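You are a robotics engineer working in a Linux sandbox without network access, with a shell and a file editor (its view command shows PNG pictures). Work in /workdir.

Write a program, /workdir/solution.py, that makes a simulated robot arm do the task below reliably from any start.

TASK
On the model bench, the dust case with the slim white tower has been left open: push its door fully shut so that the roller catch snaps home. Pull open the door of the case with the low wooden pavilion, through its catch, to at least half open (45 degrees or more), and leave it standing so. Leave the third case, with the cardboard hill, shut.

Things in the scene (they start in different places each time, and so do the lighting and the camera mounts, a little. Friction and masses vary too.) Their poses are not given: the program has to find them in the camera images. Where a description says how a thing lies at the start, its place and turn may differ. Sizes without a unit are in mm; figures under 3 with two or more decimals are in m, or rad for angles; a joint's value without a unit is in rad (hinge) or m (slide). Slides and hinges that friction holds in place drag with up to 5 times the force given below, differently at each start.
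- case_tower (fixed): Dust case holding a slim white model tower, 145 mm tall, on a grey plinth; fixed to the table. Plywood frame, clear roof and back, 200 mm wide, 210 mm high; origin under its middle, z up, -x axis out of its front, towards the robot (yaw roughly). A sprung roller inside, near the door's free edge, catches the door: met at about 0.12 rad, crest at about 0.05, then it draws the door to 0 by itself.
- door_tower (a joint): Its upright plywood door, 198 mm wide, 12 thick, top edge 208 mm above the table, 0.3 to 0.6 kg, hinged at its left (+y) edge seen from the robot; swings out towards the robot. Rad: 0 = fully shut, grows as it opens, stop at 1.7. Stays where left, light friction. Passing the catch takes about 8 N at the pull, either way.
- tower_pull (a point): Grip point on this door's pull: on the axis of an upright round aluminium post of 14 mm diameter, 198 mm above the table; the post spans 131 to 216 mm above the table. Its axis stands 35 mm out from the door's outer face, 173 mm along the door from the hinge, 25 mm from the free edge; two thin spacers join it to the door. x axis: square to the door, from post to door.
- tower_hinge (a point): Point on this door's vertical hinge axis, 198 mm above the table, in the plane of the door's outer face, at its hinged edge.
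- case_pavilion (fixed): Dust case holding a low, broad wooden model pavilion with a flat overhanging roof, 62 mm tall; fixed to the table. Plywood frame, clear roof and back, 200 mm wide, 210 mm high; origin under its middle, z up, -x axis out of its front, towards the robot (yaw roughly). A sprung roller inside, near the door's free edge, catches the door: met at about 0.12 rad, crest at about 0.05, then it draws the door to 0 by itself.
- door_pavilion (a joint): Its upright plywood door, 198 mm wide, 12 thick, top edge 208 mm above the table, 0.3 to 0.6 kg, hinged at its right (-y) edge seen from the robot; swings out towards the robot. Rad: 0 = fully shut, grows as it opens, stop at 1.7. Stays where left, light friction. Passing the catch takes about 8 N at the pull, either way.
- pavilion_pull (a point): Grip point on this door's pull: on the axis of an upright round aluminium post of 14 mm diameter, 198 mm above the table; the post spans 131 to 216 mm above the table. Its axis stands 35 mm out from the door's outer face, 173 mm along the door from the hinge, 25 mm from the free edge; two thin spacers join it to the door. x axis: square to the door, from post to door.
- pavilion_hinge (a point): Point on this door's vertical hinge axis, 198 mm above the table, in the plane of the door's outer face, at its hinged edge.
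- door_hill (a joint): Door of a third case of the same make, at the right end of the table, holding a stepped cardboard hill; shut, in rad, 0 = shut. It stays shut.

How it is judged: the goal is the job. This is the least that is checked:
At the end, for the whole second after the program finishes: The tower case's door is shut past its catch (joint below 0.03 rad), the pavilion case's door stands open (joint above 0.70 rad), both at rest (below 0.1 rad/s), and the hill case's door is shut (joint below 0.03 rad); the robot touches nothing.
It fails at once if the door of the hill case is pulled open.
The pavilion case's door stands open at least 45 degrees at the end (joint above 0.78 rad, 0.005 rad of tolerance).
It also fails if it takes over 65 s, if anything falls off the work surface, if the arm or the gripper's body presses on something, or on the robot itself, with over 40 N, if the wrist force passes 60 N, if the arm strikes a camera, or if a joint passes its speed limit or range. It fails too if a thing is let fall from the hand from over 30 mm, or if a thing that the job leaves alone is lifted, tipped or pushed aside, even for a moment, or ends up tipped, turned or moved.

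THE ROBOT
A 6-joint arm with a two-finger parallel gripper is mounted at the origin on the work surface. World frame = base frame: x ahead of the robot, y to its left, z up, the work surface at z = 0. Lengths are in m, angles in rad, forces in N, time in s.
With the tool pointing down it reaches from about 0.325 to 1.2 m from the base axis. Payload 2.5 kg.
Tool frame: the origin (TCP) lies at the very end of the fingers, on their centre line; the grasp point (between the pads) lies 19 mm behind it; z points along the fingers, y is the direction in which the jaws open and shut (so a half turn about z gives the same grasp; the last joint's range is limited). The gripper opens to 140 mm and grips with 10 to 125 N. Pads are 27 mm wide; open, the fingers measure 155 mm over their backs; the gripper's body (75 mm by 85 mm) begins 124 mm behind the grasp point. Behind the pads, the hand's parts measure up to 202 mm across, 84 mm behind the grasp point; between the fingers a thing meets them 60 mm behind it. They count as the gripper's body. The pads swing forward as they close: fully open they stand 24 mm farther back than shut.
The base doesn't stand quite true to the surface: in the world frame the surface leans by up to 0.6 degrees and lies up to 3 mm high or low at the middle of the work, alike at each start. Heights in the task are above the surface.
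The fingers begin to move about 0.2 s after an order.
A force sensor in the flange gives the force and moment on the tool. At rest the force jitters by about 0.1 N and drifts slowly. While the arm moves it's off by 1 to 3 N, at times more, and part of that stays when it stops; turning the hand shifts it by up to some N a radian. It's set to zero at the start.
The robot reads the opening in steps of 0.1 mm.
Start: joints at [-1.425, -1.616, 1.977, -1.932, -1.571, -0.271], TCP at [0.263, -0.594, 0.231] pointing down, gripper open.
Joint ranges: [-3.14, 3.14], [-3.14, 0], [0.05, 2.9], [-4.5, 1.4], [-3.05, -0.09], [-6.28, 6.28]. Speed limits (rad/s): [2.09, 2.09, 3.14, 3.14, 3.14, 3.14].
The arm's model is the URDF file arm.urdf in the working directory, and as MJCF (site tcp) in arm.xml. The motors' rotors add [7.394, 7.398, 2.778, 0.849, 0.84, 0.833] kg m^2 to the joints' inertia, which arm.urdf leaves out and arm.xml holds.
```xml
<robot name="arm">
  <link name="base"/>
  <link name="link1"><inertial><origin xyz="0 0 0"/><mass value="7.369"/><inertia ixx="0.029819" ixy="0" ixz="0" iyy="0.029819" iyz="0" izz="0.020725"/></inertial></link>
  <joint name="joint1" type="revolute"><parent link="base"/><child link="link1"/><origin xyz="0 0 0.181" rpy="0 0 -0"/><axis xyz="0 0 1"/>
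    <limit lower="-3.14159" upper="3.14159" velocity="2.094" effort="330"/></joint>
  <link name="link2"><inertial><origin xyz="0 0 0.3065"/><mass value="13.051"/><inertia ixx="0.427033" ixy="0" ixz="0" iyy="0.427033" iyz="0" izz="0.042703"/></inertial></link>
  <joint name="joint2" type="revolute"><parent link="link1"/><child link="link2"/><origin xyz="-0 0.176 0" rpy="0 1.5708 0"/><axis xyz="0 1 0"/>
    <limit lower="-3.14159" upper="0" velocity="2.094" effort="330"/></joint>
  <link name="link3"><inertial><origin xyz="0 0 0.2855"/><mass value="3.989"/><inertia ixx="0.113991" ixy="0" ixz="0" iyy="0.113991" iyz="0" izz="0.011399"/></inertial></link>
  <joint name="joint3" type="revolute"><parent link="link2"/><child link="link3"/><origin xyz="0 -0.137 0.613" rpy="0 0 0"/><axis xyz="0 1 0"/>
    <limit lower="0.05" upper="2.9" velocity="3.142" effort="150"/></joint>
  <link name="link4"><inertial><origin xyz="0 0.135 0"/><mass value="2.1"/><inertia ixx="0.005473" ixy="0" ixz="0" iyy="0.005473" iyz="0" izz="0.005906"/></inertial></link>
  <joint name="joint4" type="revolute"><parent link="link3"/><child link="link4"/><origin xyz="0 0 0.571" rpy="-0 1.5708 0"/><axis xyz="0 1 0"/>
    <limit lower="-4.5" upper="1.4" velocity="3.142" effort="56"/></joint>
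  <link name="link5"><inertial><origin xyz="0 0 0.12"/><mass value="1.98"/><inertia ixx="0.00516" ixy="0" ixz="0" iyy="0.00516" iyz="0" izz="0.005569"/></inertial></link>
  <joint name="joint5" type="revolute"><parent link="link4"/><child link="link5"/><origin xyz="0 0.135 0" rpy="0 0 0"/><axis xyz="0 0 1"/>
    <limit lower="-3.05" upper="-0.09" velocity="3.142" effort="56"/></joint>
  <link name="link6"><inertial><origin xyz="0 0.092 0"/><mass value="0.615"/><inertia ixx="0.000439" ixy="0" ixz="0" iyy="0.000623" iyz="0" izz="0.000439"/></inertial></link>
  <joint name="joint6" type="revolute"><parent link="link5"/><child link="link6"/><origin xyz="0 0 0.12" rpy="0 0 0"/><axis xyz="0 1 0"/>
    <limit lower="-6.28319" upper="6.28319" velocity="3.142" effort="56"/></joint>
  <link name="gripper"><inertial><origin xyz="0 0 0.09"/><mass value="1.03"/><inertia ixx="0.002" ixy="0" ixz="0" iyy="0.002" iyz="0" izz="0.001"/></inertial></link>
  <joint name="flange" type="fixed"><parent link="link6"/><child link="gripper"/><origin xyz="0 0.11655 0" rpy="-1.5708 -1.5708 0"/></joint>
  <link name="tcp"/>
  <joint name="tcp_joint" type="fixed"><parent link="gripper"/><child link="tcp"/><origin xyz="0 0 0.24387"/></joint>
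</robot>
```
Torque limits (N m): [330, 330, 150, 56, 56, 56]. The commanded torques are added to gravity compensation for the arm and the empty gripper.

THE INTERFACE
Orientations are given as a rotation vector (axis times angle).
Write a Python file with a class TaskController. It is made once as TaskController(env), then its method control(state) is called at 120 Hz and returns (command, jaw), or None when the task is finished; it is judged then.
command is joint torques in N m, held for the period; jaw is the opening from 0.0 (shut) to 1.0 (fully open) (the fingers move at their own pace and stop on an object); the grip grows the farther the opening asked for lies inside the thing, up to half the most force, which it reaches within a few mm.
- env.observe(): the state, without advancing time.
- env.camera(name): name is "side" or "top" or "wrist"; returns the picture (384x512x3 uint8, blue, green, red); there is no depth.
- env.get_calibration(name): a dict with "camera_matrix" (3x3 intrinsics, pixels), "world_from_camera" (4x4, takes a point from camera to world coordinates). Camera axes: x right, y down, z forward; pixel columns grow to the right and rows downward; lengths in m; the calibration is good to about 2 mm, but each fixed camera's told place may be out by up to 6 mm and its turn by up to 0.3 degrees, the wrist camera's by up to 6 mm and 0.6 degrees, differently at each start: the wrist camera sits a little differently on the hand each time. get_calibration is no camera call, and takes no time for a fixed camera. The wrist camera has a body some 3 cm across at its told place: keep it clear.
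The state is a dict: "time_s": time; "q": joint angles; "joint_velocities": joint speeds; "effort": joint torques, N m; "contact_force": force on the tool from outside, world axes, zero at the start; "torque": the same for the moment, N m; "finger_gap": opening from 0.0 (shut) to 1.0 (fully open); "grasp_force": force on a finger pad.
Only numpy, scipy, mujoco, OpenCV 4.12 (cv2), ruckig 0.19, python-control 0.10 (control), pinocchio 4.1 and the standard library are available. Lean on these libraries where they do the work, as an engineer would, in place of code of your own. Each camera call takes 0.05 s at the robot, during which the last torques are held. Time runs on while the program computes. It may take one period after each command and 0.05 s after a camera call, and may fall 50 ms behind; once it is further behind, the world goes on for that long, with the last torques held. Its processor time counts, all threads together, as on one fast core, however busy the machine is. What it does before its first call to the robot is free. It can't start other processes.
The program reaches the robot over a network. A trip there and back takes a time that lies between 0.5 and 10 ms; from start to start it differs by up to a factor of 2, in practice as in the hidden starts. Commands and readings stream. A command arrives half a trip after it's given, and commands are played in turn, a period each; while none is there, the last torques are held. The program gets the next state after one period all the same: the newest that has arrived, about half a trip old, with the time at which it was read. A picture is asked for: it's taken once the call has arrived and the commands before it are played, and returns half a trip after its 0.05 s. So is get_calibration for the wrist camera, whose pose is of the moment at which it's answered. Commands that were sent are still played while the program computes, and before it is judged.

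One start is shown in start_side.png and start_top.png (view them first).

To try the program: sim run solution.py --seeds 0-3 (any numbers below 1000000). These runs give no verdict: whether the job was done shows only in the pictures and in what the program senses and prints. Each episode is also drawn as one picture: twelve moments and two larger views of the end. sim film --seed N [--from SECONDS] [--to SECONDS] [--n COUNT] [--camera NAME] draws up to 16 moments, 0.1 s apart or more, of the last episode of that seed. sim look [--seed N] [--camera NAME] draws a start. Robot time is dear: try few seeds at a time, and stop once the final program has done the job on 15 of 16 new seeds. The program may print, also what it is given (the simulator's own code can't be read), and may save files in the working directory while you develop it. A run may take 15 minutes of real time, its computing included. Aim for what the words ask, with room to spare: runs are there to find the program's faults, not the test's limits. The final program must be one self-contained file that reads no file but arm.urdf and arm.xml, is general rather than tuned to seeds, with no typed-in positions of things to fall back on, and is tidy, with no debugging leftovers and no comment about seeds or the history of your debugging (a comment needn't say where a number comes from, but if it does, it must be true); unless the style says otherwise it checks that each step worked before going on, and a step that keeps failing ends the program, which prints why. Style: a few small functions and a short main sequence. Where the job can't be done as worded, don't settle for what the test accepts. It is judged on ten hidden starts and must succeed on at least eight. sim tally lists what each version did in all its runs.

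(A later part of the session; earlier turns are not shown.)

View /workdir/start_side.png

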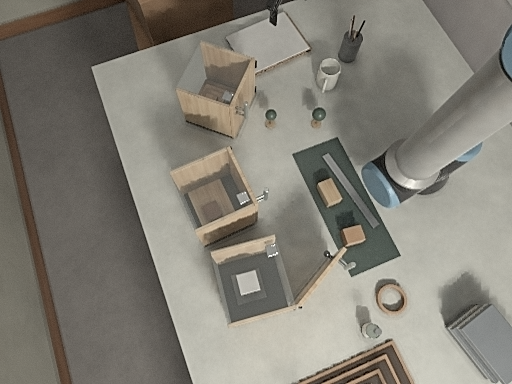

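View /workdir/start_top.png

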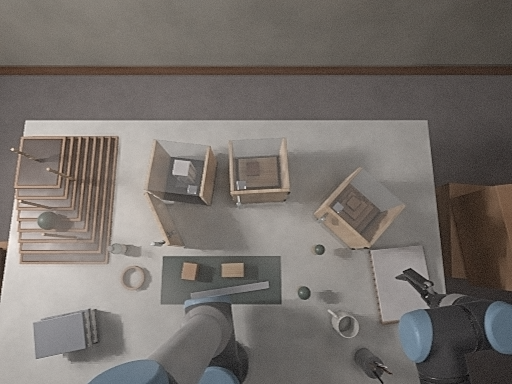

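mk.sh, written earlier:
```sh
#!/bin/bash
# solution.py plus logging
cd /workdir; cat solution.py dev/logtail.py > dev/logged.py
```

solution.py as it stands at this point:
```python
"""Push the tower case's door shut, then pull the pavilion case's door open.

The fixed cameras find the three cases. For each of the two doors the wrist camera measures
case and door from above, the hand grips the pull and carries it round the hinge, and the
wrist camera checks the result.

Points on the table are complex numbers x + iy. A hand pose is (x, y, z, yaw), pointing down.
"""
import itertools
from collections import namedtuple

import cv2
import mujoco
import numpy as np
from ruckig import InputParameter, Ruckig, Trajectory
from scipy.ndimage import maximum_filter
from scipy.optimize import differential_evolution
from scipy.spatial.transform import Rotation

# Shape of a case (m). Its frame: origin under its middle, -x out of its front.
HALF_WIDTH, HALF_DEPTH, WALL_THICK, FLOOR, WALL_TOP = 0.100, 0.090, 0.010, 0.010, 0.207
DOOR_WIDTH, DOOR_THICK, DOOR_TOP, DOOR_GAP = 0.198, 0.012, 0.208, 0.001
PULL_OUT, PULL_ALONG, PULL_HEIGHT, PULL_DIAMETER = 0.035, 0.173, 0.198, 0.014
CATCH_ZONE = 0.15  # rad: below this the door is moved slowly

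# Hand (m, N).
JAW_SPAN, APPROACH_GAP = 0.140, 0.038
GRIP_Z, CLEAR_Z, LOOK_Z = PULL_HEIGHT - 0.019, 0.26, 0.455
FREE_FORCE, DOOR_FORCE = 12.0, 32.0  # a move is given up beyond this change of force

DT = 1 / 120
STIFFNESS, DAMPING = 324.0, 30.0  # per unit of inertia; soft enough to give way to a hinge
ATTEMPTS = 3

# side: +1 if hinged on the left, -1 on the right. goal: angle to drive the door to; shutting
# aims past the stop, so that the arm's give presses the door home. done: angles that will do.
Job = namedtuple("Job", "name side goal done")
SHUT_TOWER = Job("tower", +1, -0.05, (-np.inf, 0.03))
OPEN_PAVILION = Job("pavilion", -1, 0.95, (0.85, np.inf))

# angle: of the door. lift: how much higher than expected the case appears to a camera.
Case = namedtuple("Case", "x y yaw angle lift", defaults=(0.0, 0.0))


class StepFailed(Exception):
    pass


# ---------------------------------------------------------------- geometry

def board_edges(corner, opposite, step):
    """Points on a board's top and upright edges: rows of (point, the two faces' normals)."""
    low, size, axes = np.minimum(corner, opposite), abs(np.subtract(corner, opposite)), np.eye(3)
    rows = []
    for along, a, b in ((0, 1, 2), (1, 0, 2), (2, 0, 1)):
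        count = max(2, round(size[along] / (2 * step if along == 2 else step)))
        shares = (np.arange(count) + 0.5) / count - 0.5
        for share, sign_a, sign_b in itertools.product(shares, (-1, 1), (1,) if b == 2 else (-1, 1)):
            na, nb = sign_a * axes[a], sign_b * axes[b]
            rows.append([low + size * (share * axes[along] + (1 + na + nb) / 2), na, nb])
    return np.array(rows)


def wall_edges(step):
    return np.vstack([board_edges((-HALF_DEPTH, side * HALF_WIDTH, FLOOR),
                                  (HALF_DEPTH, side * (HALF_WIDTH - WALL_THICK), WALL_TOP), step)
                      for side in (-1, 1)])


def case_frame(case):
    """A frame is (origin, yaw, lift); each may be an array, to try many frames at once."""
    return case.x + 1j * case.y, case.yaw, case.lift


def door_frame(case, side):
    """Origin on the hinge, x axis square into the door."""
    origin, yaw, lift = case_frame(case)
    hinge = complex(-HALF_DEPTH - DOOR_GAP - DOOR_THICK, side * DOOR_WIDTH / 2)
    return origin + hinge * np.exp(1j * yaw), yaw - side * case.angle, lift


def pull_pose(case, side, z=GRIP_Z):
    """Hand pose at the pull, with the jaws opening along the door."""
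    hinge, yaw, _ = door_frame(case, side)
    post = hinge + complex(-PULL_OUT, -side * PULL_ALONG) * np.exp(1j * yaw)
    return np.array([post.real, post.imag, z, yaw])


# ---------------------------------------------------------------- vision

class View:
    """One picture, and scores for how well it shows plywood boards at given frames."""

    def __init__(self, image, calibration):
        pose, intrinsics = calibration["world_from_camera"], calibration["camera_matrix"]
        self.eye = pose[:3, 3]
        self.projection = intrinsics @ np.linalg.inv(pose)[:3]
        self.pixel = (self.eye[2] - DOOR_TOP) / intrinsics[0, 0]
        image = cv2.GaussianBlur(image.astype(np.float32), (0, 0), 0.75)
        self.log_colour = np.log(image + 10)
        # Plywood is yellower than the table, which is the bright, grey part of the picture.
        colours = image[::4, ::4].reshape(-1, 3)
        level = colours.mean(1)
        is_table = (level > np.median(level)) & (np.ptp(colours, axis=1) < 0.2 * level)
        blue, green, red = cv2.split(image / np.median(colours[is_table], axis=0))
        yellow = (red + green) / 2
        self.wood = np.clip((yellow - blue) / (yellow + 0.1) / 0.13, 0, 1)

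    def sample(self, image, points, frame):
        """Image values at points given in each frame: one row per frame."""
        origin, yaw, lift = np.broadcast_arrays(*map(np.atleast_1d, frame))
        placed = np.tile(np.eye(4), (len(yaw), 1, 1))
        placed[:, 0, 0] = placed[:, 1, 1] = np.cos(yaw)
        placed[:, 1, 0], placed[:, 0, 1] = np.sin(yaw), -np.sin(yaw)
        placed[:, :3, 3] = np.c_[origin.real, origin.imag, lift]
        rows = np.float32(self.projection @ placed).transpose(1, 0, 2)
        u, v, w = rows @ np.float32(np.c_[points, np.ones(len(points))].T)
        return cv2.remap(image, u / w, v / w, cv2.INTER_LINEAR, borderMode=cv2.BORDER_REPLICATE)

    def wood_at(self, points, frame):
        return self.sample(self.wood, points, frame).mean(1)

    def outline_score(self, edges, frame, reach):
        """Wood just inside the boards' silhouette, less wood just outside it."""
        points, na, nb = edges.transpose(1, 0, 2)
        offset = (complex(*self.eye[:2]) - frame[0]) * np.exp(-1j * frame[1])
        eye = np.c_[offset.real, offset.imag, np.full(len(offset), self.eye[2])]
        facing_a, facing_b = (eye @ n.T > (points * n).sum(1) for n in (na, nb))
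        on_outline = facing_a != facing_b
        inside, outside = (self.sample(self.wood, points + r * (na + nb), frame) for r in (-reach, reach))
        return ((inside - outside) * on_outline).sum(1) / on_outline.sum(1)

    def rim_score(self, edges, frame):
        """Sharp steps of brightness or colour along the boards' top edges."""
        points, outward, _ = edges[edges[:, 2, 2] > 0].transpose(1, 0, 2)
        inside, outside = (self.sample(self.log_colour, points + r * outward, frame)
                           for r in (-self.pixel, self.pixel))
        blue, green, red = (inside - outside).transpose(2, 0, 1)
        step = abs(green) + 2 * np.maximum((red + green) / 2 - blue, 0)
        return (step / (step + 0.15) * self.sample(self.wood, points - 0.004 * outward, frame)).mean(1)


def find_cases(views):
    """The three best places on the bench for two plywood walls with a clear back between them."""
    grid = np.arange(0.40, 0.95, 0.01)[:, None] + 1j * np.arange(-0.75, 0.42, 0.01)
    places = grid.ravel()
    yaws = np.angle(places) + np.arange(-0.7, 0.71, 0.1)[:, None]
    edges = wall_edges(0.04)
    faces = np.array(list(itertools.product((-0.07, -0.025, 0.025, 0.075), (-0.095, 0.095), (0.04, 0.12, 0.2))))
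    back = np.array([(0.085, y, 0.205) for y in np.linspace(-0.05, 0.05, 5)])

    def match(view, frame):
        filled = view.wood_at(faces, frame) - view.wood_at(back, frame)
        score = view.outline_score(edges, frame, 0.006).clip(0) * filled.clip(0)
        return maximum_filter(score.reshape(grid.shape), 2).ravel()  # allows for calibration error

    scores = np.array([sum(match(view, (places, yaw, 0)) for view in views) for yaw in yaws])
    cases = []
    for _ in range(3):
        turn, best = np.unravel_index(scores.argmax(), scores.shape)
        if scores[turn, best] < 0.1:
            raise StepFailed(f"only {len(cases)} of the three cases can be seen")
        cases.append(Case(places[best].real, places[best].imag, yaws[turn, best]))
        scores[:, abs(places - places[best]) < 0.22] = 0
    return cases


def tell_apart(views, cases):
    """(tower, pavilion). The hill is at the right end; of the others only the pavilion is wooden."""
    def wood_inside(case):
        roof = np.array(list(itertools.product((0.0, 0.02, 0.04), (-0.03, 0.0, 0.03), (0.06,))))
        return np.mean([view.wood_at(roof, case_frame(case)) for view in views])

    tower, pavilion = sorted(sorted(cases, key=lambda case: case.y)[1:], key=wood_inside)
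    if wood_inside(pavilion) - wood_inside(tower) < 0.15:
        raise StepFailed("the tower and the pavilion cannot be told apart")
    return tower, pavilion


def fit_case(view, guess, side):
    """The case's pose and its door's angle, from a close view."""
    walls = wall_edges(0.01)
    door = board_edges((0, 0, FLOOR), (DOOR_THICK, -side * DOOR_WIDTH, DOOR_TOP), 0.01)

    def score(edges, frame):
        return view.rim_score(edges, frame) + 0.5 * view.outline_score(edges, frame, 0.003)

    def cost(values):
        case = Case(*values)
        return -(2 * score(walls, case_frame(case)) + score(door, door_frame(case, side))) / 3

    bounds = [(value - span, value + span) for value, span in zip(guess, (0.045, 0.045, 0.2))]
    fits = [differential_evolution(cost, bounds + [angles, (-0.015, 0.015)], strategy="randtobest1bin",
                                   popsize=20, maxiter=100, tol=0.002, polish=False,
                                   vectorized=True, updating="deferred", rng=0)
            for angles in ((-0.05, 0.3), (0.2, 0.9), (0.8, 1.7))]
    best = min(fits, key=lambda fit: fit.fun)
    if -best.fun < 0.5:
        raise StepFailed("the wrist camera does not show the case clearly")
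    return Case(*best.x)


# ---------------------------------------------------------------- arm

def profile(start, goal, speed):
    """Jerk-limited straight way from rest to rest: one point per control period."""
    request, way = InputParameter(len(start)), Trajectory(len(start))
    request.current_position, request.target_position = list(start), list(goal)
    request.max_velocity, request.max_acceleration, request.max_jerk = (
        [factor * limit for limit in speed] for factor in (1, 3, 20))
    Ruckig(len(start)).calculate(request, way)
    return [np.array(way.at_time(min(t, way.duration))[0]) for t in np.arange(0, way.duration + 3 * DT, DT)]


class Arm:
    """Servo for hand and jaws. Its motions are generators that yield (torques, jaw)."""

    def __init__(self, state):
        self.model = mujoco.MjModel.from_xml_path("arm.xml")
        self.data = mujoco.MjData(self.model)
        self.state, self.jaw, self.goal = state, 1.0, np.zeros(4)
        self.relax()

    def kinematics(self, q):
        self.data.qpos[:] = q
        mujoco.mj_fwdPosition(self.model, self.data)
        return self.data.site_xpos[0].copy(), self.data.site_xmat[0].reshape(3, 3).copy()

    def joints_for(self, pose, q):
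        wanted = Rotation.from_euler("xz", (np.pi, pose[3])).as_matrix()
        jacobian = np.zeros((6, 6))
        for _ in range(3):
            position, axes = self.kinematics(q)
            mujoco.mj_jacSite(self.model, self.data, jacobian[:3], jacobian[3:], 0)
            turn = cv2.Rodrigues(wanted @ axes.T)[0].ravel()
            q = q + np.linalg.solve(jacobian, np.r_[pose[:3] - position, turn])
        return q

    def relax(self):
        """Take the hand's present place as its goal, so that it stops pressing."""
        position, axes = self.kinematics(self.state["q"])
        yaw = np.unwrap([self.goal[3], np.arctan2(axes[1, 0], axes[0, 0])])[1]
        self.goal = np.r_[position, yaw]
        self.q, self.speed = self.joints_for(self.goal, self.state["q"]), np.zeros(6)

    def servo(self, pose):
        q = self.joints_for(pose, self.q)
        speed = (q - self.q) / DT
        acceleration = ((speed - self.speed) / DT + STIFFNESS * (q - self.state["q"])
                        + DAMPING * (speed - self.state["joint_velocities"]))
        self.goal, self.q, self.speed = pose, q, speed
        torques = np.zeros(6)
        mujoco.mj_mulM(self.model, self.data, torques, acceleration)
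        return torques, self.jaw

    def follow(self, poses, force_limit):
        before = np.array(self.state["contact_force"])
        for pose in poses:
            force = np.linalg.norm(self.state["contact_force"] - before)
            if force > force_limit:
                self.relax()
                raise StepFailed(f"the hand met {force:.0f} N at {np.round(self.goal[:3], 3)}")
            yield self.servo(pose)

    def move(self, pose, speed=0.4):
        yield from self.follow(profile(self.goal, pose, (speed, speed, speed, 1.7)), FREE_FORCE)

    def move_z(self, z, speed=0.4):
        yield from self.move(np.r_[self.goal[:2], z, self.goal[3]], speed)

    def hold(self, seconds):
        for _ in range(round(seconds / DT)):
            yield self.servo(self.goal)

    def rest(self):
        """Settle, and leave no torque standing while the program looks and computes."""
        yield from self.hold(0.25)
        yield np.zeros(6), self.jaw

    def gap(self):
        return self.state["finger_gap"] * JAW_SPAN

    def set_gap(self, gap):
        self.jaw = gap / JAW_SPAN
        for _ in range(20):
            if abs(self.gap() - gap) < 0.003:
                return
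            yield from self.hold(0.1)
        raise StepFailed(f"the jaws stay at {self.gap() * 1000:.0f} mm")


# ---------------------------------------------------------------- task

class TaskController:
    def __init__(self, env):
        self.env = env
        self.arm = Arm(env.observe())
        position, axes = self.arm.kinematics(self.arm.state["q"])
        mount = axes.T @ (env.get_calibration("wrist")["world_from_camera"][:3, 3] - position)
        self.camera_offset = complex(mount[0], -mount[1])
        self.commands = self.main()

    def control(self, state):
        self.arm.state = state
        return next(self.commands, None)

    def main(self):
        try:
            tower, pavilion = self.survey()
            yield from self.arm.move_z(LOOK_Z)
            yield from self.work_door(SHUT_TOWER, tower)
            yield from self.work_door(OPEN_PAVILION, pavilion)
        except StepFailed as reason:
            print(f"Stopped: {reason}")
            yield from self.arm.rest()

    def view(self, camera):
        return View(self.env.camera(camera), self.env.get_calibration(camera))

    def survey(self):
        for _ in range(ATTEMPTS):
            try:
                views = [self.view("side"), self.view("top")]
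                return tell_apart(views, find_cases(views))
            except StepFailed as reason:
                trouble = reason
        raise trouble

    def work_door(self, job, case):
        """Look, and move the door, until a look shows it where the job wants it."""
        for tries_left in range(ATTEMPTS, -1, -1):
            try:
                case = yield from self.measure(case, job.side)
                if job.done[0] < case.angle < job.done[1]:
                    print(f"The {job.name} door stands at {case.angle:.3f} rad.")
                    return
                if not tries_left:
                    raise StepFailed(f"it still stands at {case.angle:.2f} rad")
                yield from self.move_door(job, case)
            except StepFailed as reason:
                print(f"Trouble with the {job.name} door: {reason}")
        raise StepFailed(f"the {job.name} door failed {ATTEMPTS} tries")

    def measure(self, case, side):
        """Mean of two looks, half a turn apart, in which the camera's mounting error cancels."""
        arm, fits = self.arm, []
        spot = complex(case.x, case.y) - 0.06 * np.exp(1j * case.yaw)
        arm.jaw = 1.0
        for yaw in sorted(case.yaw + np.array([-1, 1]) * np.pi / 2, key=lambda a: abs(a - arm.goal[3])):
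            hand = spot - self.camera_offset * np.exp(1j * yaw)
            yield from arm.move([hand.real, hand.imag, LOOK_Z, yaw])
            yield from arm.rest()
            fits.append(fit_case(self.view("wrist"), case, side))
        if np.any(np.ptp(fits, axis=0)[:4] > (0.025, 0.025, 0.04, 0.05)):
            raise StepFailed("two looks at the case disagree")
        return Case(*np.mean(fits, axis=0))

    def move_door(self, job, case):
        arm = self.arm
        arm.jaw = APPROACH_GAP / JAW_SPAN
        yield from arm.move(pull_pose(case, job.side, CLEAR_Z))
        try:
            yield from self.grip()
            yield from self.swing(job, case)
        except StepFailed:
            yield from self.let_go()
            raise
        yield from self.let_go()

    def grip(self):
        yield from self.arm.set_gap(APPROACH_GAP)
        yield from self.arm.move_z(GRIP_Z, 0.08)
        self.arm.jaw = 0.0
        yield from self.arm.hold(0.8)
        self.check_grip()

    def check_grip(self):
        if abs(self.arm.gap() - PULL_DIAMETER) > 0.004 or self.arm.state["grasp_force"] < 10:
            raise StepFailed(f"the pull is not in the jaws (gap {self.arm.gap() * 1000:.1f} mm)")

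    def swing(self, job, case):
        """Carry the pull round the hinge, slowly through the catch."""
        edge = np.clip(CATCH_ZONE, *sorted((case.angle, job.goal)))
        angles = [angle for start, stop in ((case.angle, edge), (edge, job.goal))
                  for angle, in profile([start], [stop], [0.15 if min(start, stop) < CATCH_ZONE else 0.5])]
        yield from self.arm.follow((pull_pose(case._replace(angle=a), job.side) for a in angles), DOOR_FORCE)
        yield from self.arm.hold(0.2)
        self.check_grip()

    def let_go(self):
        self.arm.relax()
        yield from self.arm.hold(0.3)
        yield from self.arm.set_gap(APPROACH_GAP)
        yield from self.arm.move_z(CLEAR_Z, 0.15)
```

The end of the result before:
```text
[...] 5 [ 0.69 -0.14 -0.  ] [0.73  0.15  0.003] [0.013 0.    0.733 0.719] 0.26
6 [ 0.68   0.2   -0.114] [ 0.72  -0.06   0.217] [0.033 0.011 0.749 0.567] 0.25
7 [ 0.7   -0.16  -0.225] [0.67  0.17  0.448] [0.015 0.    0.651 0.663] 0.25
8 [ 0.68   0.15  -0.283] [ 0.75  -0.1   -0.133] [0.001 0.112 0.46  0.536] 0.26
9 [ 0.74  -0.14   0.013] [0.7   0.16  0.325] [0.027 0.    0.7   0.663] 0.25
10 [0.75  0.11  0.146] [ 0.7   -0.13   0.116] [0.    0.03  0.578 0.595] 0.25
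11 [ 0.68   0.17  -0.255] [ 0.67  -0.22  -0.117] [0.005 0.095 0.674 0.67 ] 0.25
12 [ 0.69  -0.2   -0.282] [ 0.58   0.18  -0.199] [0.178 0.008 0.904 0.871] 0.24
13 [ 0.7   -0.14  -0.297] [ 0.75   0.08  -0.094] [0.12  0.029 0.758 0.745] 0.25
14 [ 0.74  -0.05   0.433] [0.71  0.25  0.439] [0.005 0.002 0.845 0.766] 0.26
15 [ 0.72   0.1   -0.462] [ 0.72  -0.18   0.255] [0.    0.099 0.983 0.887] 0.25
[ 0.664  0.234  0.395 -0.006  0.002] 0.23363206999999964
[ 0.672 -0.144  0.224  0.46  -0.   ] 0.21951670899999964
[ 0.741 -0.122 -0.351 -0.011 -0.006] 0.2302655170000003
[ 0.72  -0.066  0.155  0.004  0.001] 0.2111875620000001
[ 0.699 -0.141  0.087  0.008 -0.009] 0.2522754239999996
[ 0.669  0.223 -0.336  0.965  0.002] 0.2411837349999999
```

```bash
cd /workdir; dev/mk.sh; sim run dev/logged.py --seeds 0
```

```text
seed 0: ran (42.63 s, 2.33 s of it while the program computed)
  peaks (forces smoothed over 0.04 s; joint_speed as a share of its limit): {'wrist_N': 21.99, 'joint_speed': 0.61}
  printed:
    fit [ 0.6762  0.2252 -0.3357  0.9638  0.0028] pull [0.4355 0.34  ]
    fit [ 0.6699  0.2197 -0.3379  0.964   0.0023] pull [0.4294 0.335 ]
    t 12.0 gap 11.8 grip 66 F tool [-0.0855 -2.4942  0.6737] dev mm [ 0.2351 -0.7955 -0.3249]
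    Trouble with the tower door: the hand met 32 N at [0.518 0.197 0.178]
    fit [ 0.6694  0.2196 -0.3401 -0.0097  0.0012] pull [0.5161 0.195 ]
    fit [ 0.6753  0.2256 -0.3373 -0.0071  0.0024] pull [0.5216 0.2008]
    The tower door stands at -0.008 rad.
    fit [ 0.7145 -0.2257 -0.0913 -0.0079  0.0019] pull [ 0.5853 -0.1393]
    fit [ 0.7103 -0.2329 -0.0917 -0.0108  0.0011] pull [ 0.5816 -0.1464]
    t 31.1 gap 11.7 grip 64 F tool [-5.6337  1.3957 -2.5849] dev mm [ 0.0302 -0.3504 -0.2348]
    t 35.0 gap 11.7 grip 63 F tool [-5.1798  5.5776  6.1564] dev mm [1.0693 0.9492 0.4549]
    fit [ 0.7116 -0.233  -0.0948  0.9537  0.0008] pull [ 0.4458 -0.2353]
    fit [ 0.716  -0.2257 -0.0917  0.9505  0.0007] pull [ 0.4505 -0.2283]
    The pavilion door stands at 0.952 rad.
seed 0 drawn, picture: /workdir/pics/film_19_0.png
1 run
```

```bash
cd /workdir; mv dev/data/r1*.pkl dev/data/run0.pkl; cat > dev/plot.py <<'E'
import pickle,sys,numpy as np,matplotlib.pyplot as plt,mujoco
m=mujoco.MjModel.from_xml_path('arm.xml');d=mujoco.MjData(m)
fs=sys.argv[1:]
f,ax=plt.subplots(3*len(fs),1,figsize=(18,9*len(fs)),squeeze=False);ax=ax[:,0]
for k,fn in enumerate(fs):
    P,L,F=pickle.load(open(fn,'rb'));t=L[:,0];dev=[];Ft=[]
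    for r in L:
        d.qpos[:]=r[1:7];mujoco.mj_kinematics(m,d);R=d.site_xmat[0].reshape(3,3);dev.append(R.T@(d.site_xpos[0]-r[13:16])*1e3);Ft.append(R.T@r[17:20])
    ax[3*k].plot(t,Ft);ax[3*k].legend(['Fx','Fy','Fz']);ax[3*k+1].plot(t,dev);ax[3*k+2].plot(t,L[:,[15,16,20]])
for a in ax:a.grid()
plt.tight_layout();plt.savefig('dev/b.png',dpi=90)
E
python3 dev/plot.py dev/data/run0.pkl
```

View /workdir/dev/b.png

View /workdir/pics/film_19_0.png

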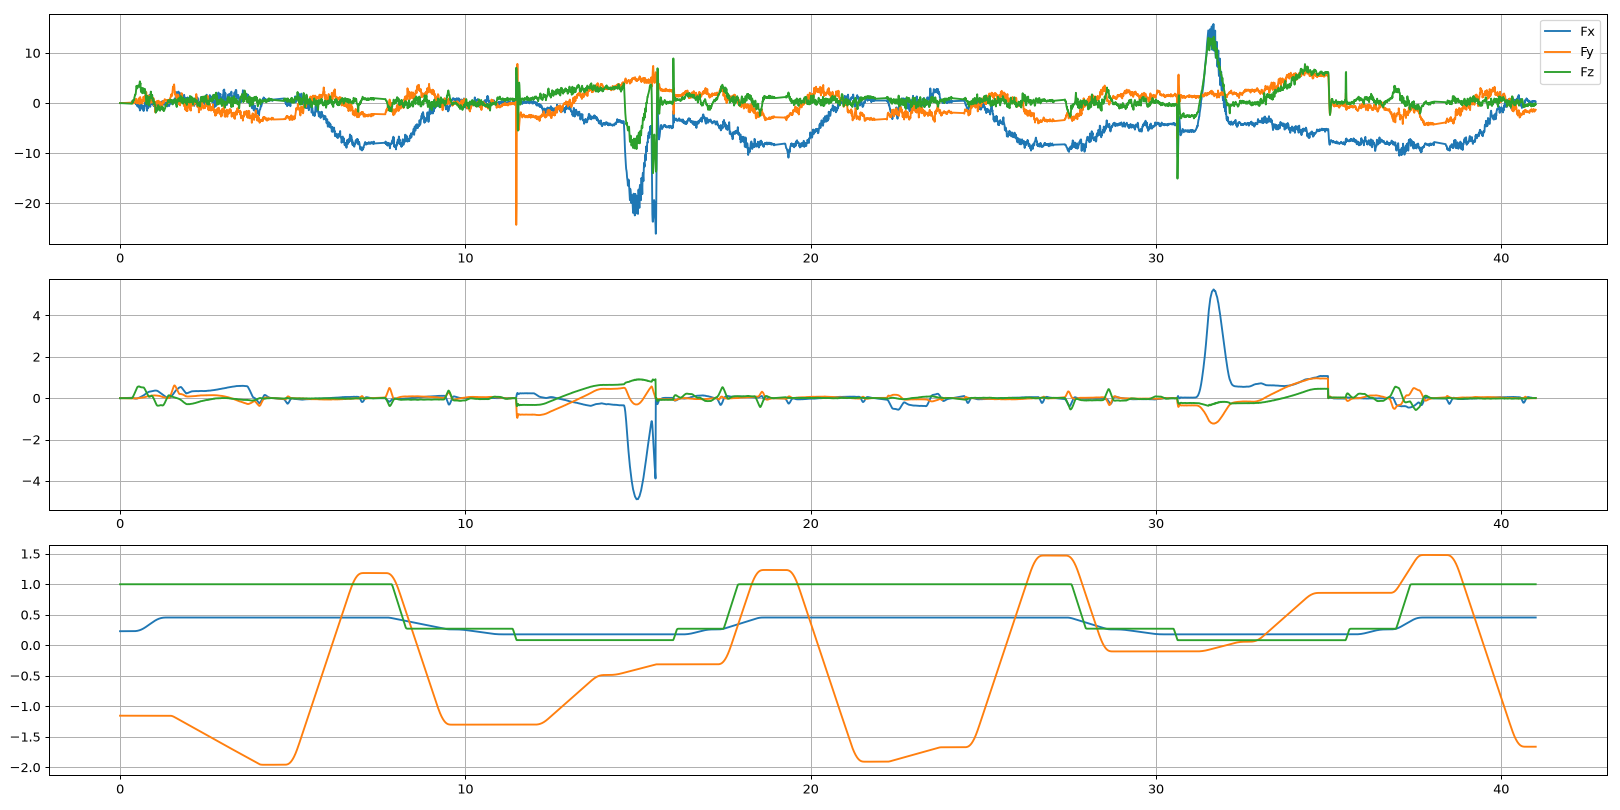

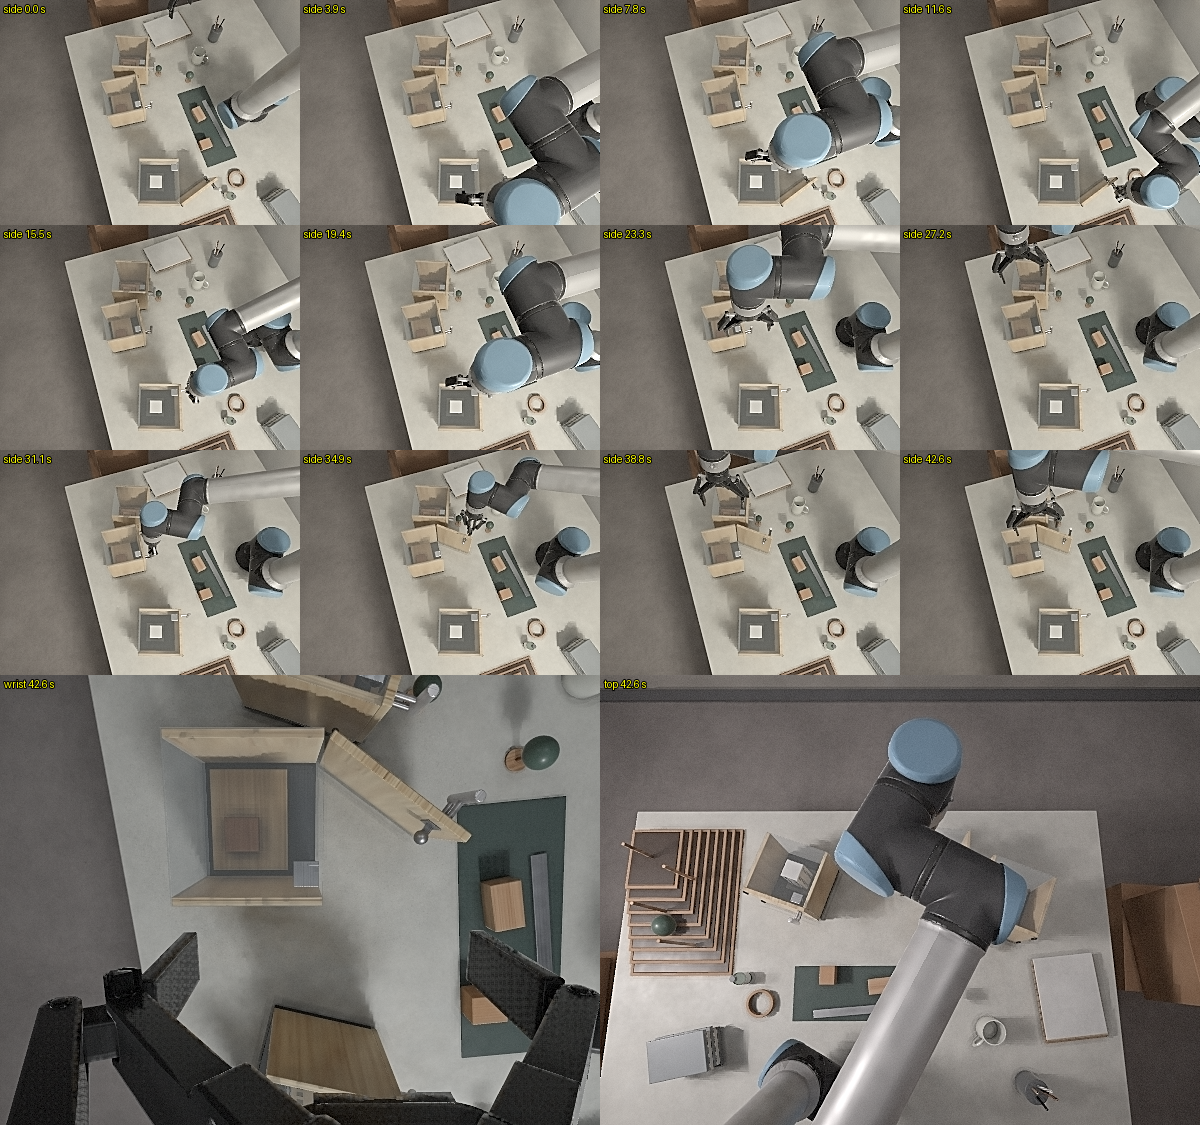

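```bash
cd /workdir; python3 - <<'E'
s=open('solution.py').read()
def rep(a,b):
    global s
    assert s.count(a)==1,a
    s=s.replace(a,b)
rep('''FREE_FORCE, DOOR_FORCE = 12.0, 32.0  # a move is given up beyond this change of force
''','''TOUCH_FORCE, DOOR_FORCE = 10.0, 42.0  # changes of force that end a free move, and a door's swing
FORCE_SHIFT = 6.0  # N per rad: allowance for the sensor's shift as the hand turns
''')
rep('''# side: +1 if hinged on the left, -1 on the right. goal: angle to drive the door to; shutting
# aims past the stop, so that the arm's give presses the door home. done: angles that will do.
''','''# side: +1 if hinged on the left, -1 on the right. goal: angle to aim at. done: angles that will do.
''')
rep('Job("tower", +1, -0.05,','Job("tower", +1, 0.0,')
rep('''        before = np.array(self.state["contact_force"])
        for pose in poses:
            force = np.linalg.norm(self.state["contact_force"] - before)
            if force > force_limit:
                self.relax()
                raise StepFailed(f"the hand met {force:.0f} N at {np.round(self.goal[:3], 3)}")
            yield self.servo(pose)

    def move(self, pose, speed=0.4):
        yield from self.follow(profile(self.goal, pose, (speed, speed, speed, 1.7)), FREE_FORCE)
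''','''        before, change = np.array(self.state["contact_force"]), np.zeros(3)
        for pose in poses:
            change += 0.4 * (self.state["contact_force"] - before - change)
            if np.linalg.norm(change) > force_limit:
                self.relax()
                raise Blocked(f"the hand met over {force_limit:.0f} N at {np.round(self.goal[:3], 3)}")
            yield self.servo(pose)

    def move(self, pose, speed=0.4):
        force_limit = TOUCH_FORCE + FORCE_SHIFT * abs(pose[3] - self.goal[3])
        yield from self.follow(profile(self.goal, pose, (speed, speed, speed, 1.7)), force_limit)
''')
rep('''class StepFailed(Exception):
    pass
''','''class StepFailed(Exception):
    """A step did not work; the message says why."""


class Blocked(StepFailed):
    """The hand met more force than its move allows."""
''')
i=s.index('                yield from self.move_door(job, case)');j=s.index('    def measure(')
s=s[:i]+'''                yield from self.grip(case, job.side)
                yield from self.swing(case, job)
                if job is SHUT_TOWER:
                    yield from self.press_home(case, job.side)
            except StepFailed as reason:
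                print(f"Trouble with the {job.name} door: {reason}")
            yield from self.let_go()
        raise StepFailed(f"the {job.name} door failed {ATTEMPTS} tries")

'''+s[j:]
i=s.index('    def move_door(')
s=s[:i]+'''    def grip(self, case, side):
        arm = self.arm
        arm.jaw = APPROACH_GAP / JAW_SPAN
        yield from arm.move(pull_pose(case, side, CLEAR_Z))
        yield from arm.set_gap(APPROACH_GAP)
        yield from arm.move_z(GRIP_Z, 0.08)
        for arm.jaw in np.linspace(arm.jaw, 0.0, round(0.7 / DT)):
            yield arm.servo(arm.goal)
        yield from arm.hold(0.4)
        self.check_grip()

    def check_grip(self):
        if abs(self.arm.gap() - PULL_DIAMETER) > 0.006 or self.arm.state["grasp_force"] < 10:
            raise StepFailed(f"the pull is not in the jaws (gap {self.arm.gap() * 1000:.1f} mm)")

    def swing(self, case, job):
        """Carry the pull round the hinge, slowly through the catch."""
        edge = np.clip(CATCH_ZONE, *sorted((case.angle, job.goal)))
        poses = []
        for start, stop in ((case.angle, edge), (edge, job.goal)):
            poses += arc(case, job.side, start, stop, 0.15 if min(start, stop) < CATCH_ZONE else 0.5)
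        yield from self.arm.follow(poses, DOOR_FORCE)
        yield from self.arm.hold(0.2)
        self.check_grip()

    def press_home(self, case, side):
        """Creep on until the door is felt to lie against its frame."""
        try:
            yield from self.arm.follow(arc(case, side, 0.0, -0.07, 0.06), TOUCH_FORCE)
        except Blocked:
            return
        raise StepFailed("the door did not meet its frame")

    def let_go(self):
        arm = self.arm
        arm.relax()
        yield from arm.hold(0.3)
        yield from arm.set_gap(APPROACH_GAP)
        yield from arm.move_z(max(CLEAR_Z, arm.goal[2]), 0.15)
'''
rep('''class Arm:
''','''def arc(case, side, start, stop, speed):
    """Hand poses that take a door's pull from one angle to another."""
    return [pull_pose(case._replace(angle=angle), side) for angle, in profile([start], [stop], [speed])]


class Arm:
''')
rep('''        for arm.jaw in np.linspace(arm.jaw, 0.0, round(0.7 / DT)):
            yield arm.servo(arm.goal)
''','''        for jaw in np.linspace(arm.jaw, 0.0, round(0.7 / DT)):
            arm.jaw = jaw
            yield arm.servo(arm.goal)
''')
open('solution.py','w').write(s)
E
dev/mk.sh; for s in 3 4 12; do sim run dev/logged.py --seeds $s; mv dev/data/r1*.pkl dev/data/run$s.pkl; done; python3 dev/plot.py dev/data/run{3,4}.pkl
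```

View /workdir/dev/b.png

```text
seed 3: ran (41.42 s, 2.21 s of it while the program computed)
  peaks (forces smoothed over 0.04 s; joint_speed as a share of its limit): {'wrist_N': 19.7, 'joint_speed': 0.6}
  printed:
    fit [ 0.6742 -0.1596 -0.1365  0.5082  0.001 ] pull [ 0.4537 -0.1648]
    fit [ 0.6699 -0.1604 -0.1374  0.506   0.0016] pull [ 0.4496 -0.1657]
    t 11.0 gap 11.8 grip 61 F tool [-0.5756  1.8431 -0.5894] dev mm [ 0.1496  0.2557 -0.2524]
    t 14.0 gap 11.8 grip 61 F tool [-2.1925  2.9457  1.7478] dev mm [-0.4783  0.7844  0.1527]
    fit [ 0.6695 -0.1599 -0.1375 -0.0067 -0.0009] pull [ 0.5238 -0.2147]
    fit [ 0.6737 -0.1591 -0.1339 -0.0054 -0.0002] pull [ 0.5279 -0.2144]
    The tower door stands at -0.006 rad.
    fit [ 0.6079  0.1811  0.2964 -0.0072  0.0065] pull [0.4555 0.2122]
    fit [ 0.6043  0.1789  0.2965 -0.0094  0.0063] pull [0.4522 0.2101]
    t 29.9 gap 12.0 grip 61 F tool [-1.5927 -0.1074 -1.6306] dev mm [ 0.0184 -0.3389 -0.2202]
    t 33.8 gap 12.0 grip 61 F tool [0.2013 4.4728 9.2995] dev mm [0.8238 0.5008 0.8371]
    fit [0.605  0.1793 0.294  0.9595 0.0052] pull [0.3598 0.0754]
    fit [0.6077 0.1808 0.2963 0.9413 0.0065] pull [0.3632 0.0795]
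    The pavilion door stands at 0.950 rad.
seed 3 drawn, picture: /workdir/pics/film_20_3.png
1 run
seed 4: ran (42.61 s, 2.32 s of it while the program computed)
  peaks (forces smoothed over 0.04 s; joint_speed as a share of its limit): {'wrist_N': 19.09, 'joint_speed': 0.6}
  printed:
    fit [ 0.6917  0.142  -0.2196  0.7498 -0.0044] pull [0.4503 0.192 ]
    fit [ 0.6889  0.1435 -0.2215  0.7454 -0.0031] pull [0.4479 0.1933]
    t 11.9 gap 12.0 grip 61 F tool [ 0.4522 -2.4318  0.5741] dev mm [ 0.1348 -0.7135 -0.3034]
    t 15.4 gap 12.0 grip 61 F tool [3.3918 2.9868 2.6176] dev mm [-0.0448  0.4541  0.4225]
    fit [ 0.6884  0.1437 -0.2218 -0.0083 -0.0025] pull [0.5389 0.1013]
    fit [ 0.6919  0.1417 -0.2164  0.0003 -0.0036] pull [0.5411 0.0991]
    The tower door stands at -0.004 rad.
    fit [ 0.7406 -0.1237 -0.3527 -0.0067 -0.0039] pull [ 0.6378 -0.0067]
    fit [ 0.7383 -0.1215 -0.3543 -0.0085 -0.0034] pull [ 0.636  -0.0044]
    t 31.2 gap 11.8 grip 61 F tool [ 1.4441  1.1482 -1.159 ] dev mm [ 0.0097  0.0377 -0.225 ]
    t 35.0 gap 11.8 grip 62 F tool [4.9517 8.7132 5.9442] dev mm [0.2057 1.1839 0.195 ]
    fit [ 0.7395 -0.1219 -0.353   0.9517 -0.0053] pull [ 0.4822 -0.056 ]
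    fit [ 0.742  -0.1241 -0.3535  0.9527 -0.005 ] pull [ 0.4846 -0.0582]
    The pavilion door stands at 0.952 rad.
seed 4 drawn, picture: /workdir/pics/film_21_4.png
1 run
seed 12: ran (42.6 s, 2.35 s of it while the program computed)
  peaks (forces smoothed over 0.04 s; joint_speed as a share of its limit): {'wrist_N': 17.0, 'joint_speed': 0.62}
  printed:
    fit [ 0.6875 -0.2097 -0.2313  0.9182  0.0025] pull [ 0.4377 -0.1286]
    fit [ 0.6833 -0.2057 -0.2321  0.9172  0.0035] pull [ 0.4337 -0.1246]
    t 11.2 gap 11.8 grip 61 F tool [-0.9382  2.6799 -2.0333] dev mm [ 0.0718  0.135  -0.2275]
    t 14.9 gap 11.8 grip 61 F tool [-0.9013  4.8507  4.1895] dev mm [-0.6376  0.8155  0.7094]
    fit [ 0.6831 -0.2058 -0.2313 -0.0064  0.0041] pull [ 0.5328 -0.2467]
    fit [ 0.6874 -0.2098 -0.231  -0.0042  0.0045] pull [ 0.5368 -0.2505]
    The tower door stands at -0.005 rad.
    fit [ 0.5889  0.1721 -0.2612  0.0055  0.0048] pull [0.4737 0.2793]
    fit [ 0.5841  0.1757 -0.2621  0.0012  0.0054] pull [0.4698 0.2829]
    t 31.2 gap 12.0 grip 61 F tool [-1.8287  3.9037 -2.54  ] dev mm [ 0.0249  0.6289 -0.2008]
    t 35.0 gap 12.0 grip 62 F tool [1.3389 5.4635 4.1285] dev mm [0.005  0.9416 0.3187]
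    fit [ 0.5836  0.1761 -0.2567  0.9488  0.0039] pull [0.3215 0.2174]
    fit [ 0.5883  0.172  -0.2583  0.9465  0.0057] pull [0.3266 0.214 ]
    The pavilion door stands at 0.948 rad.
seed 12 drawn, picture: /workdir/pics/film_22_12.png
1 run
```

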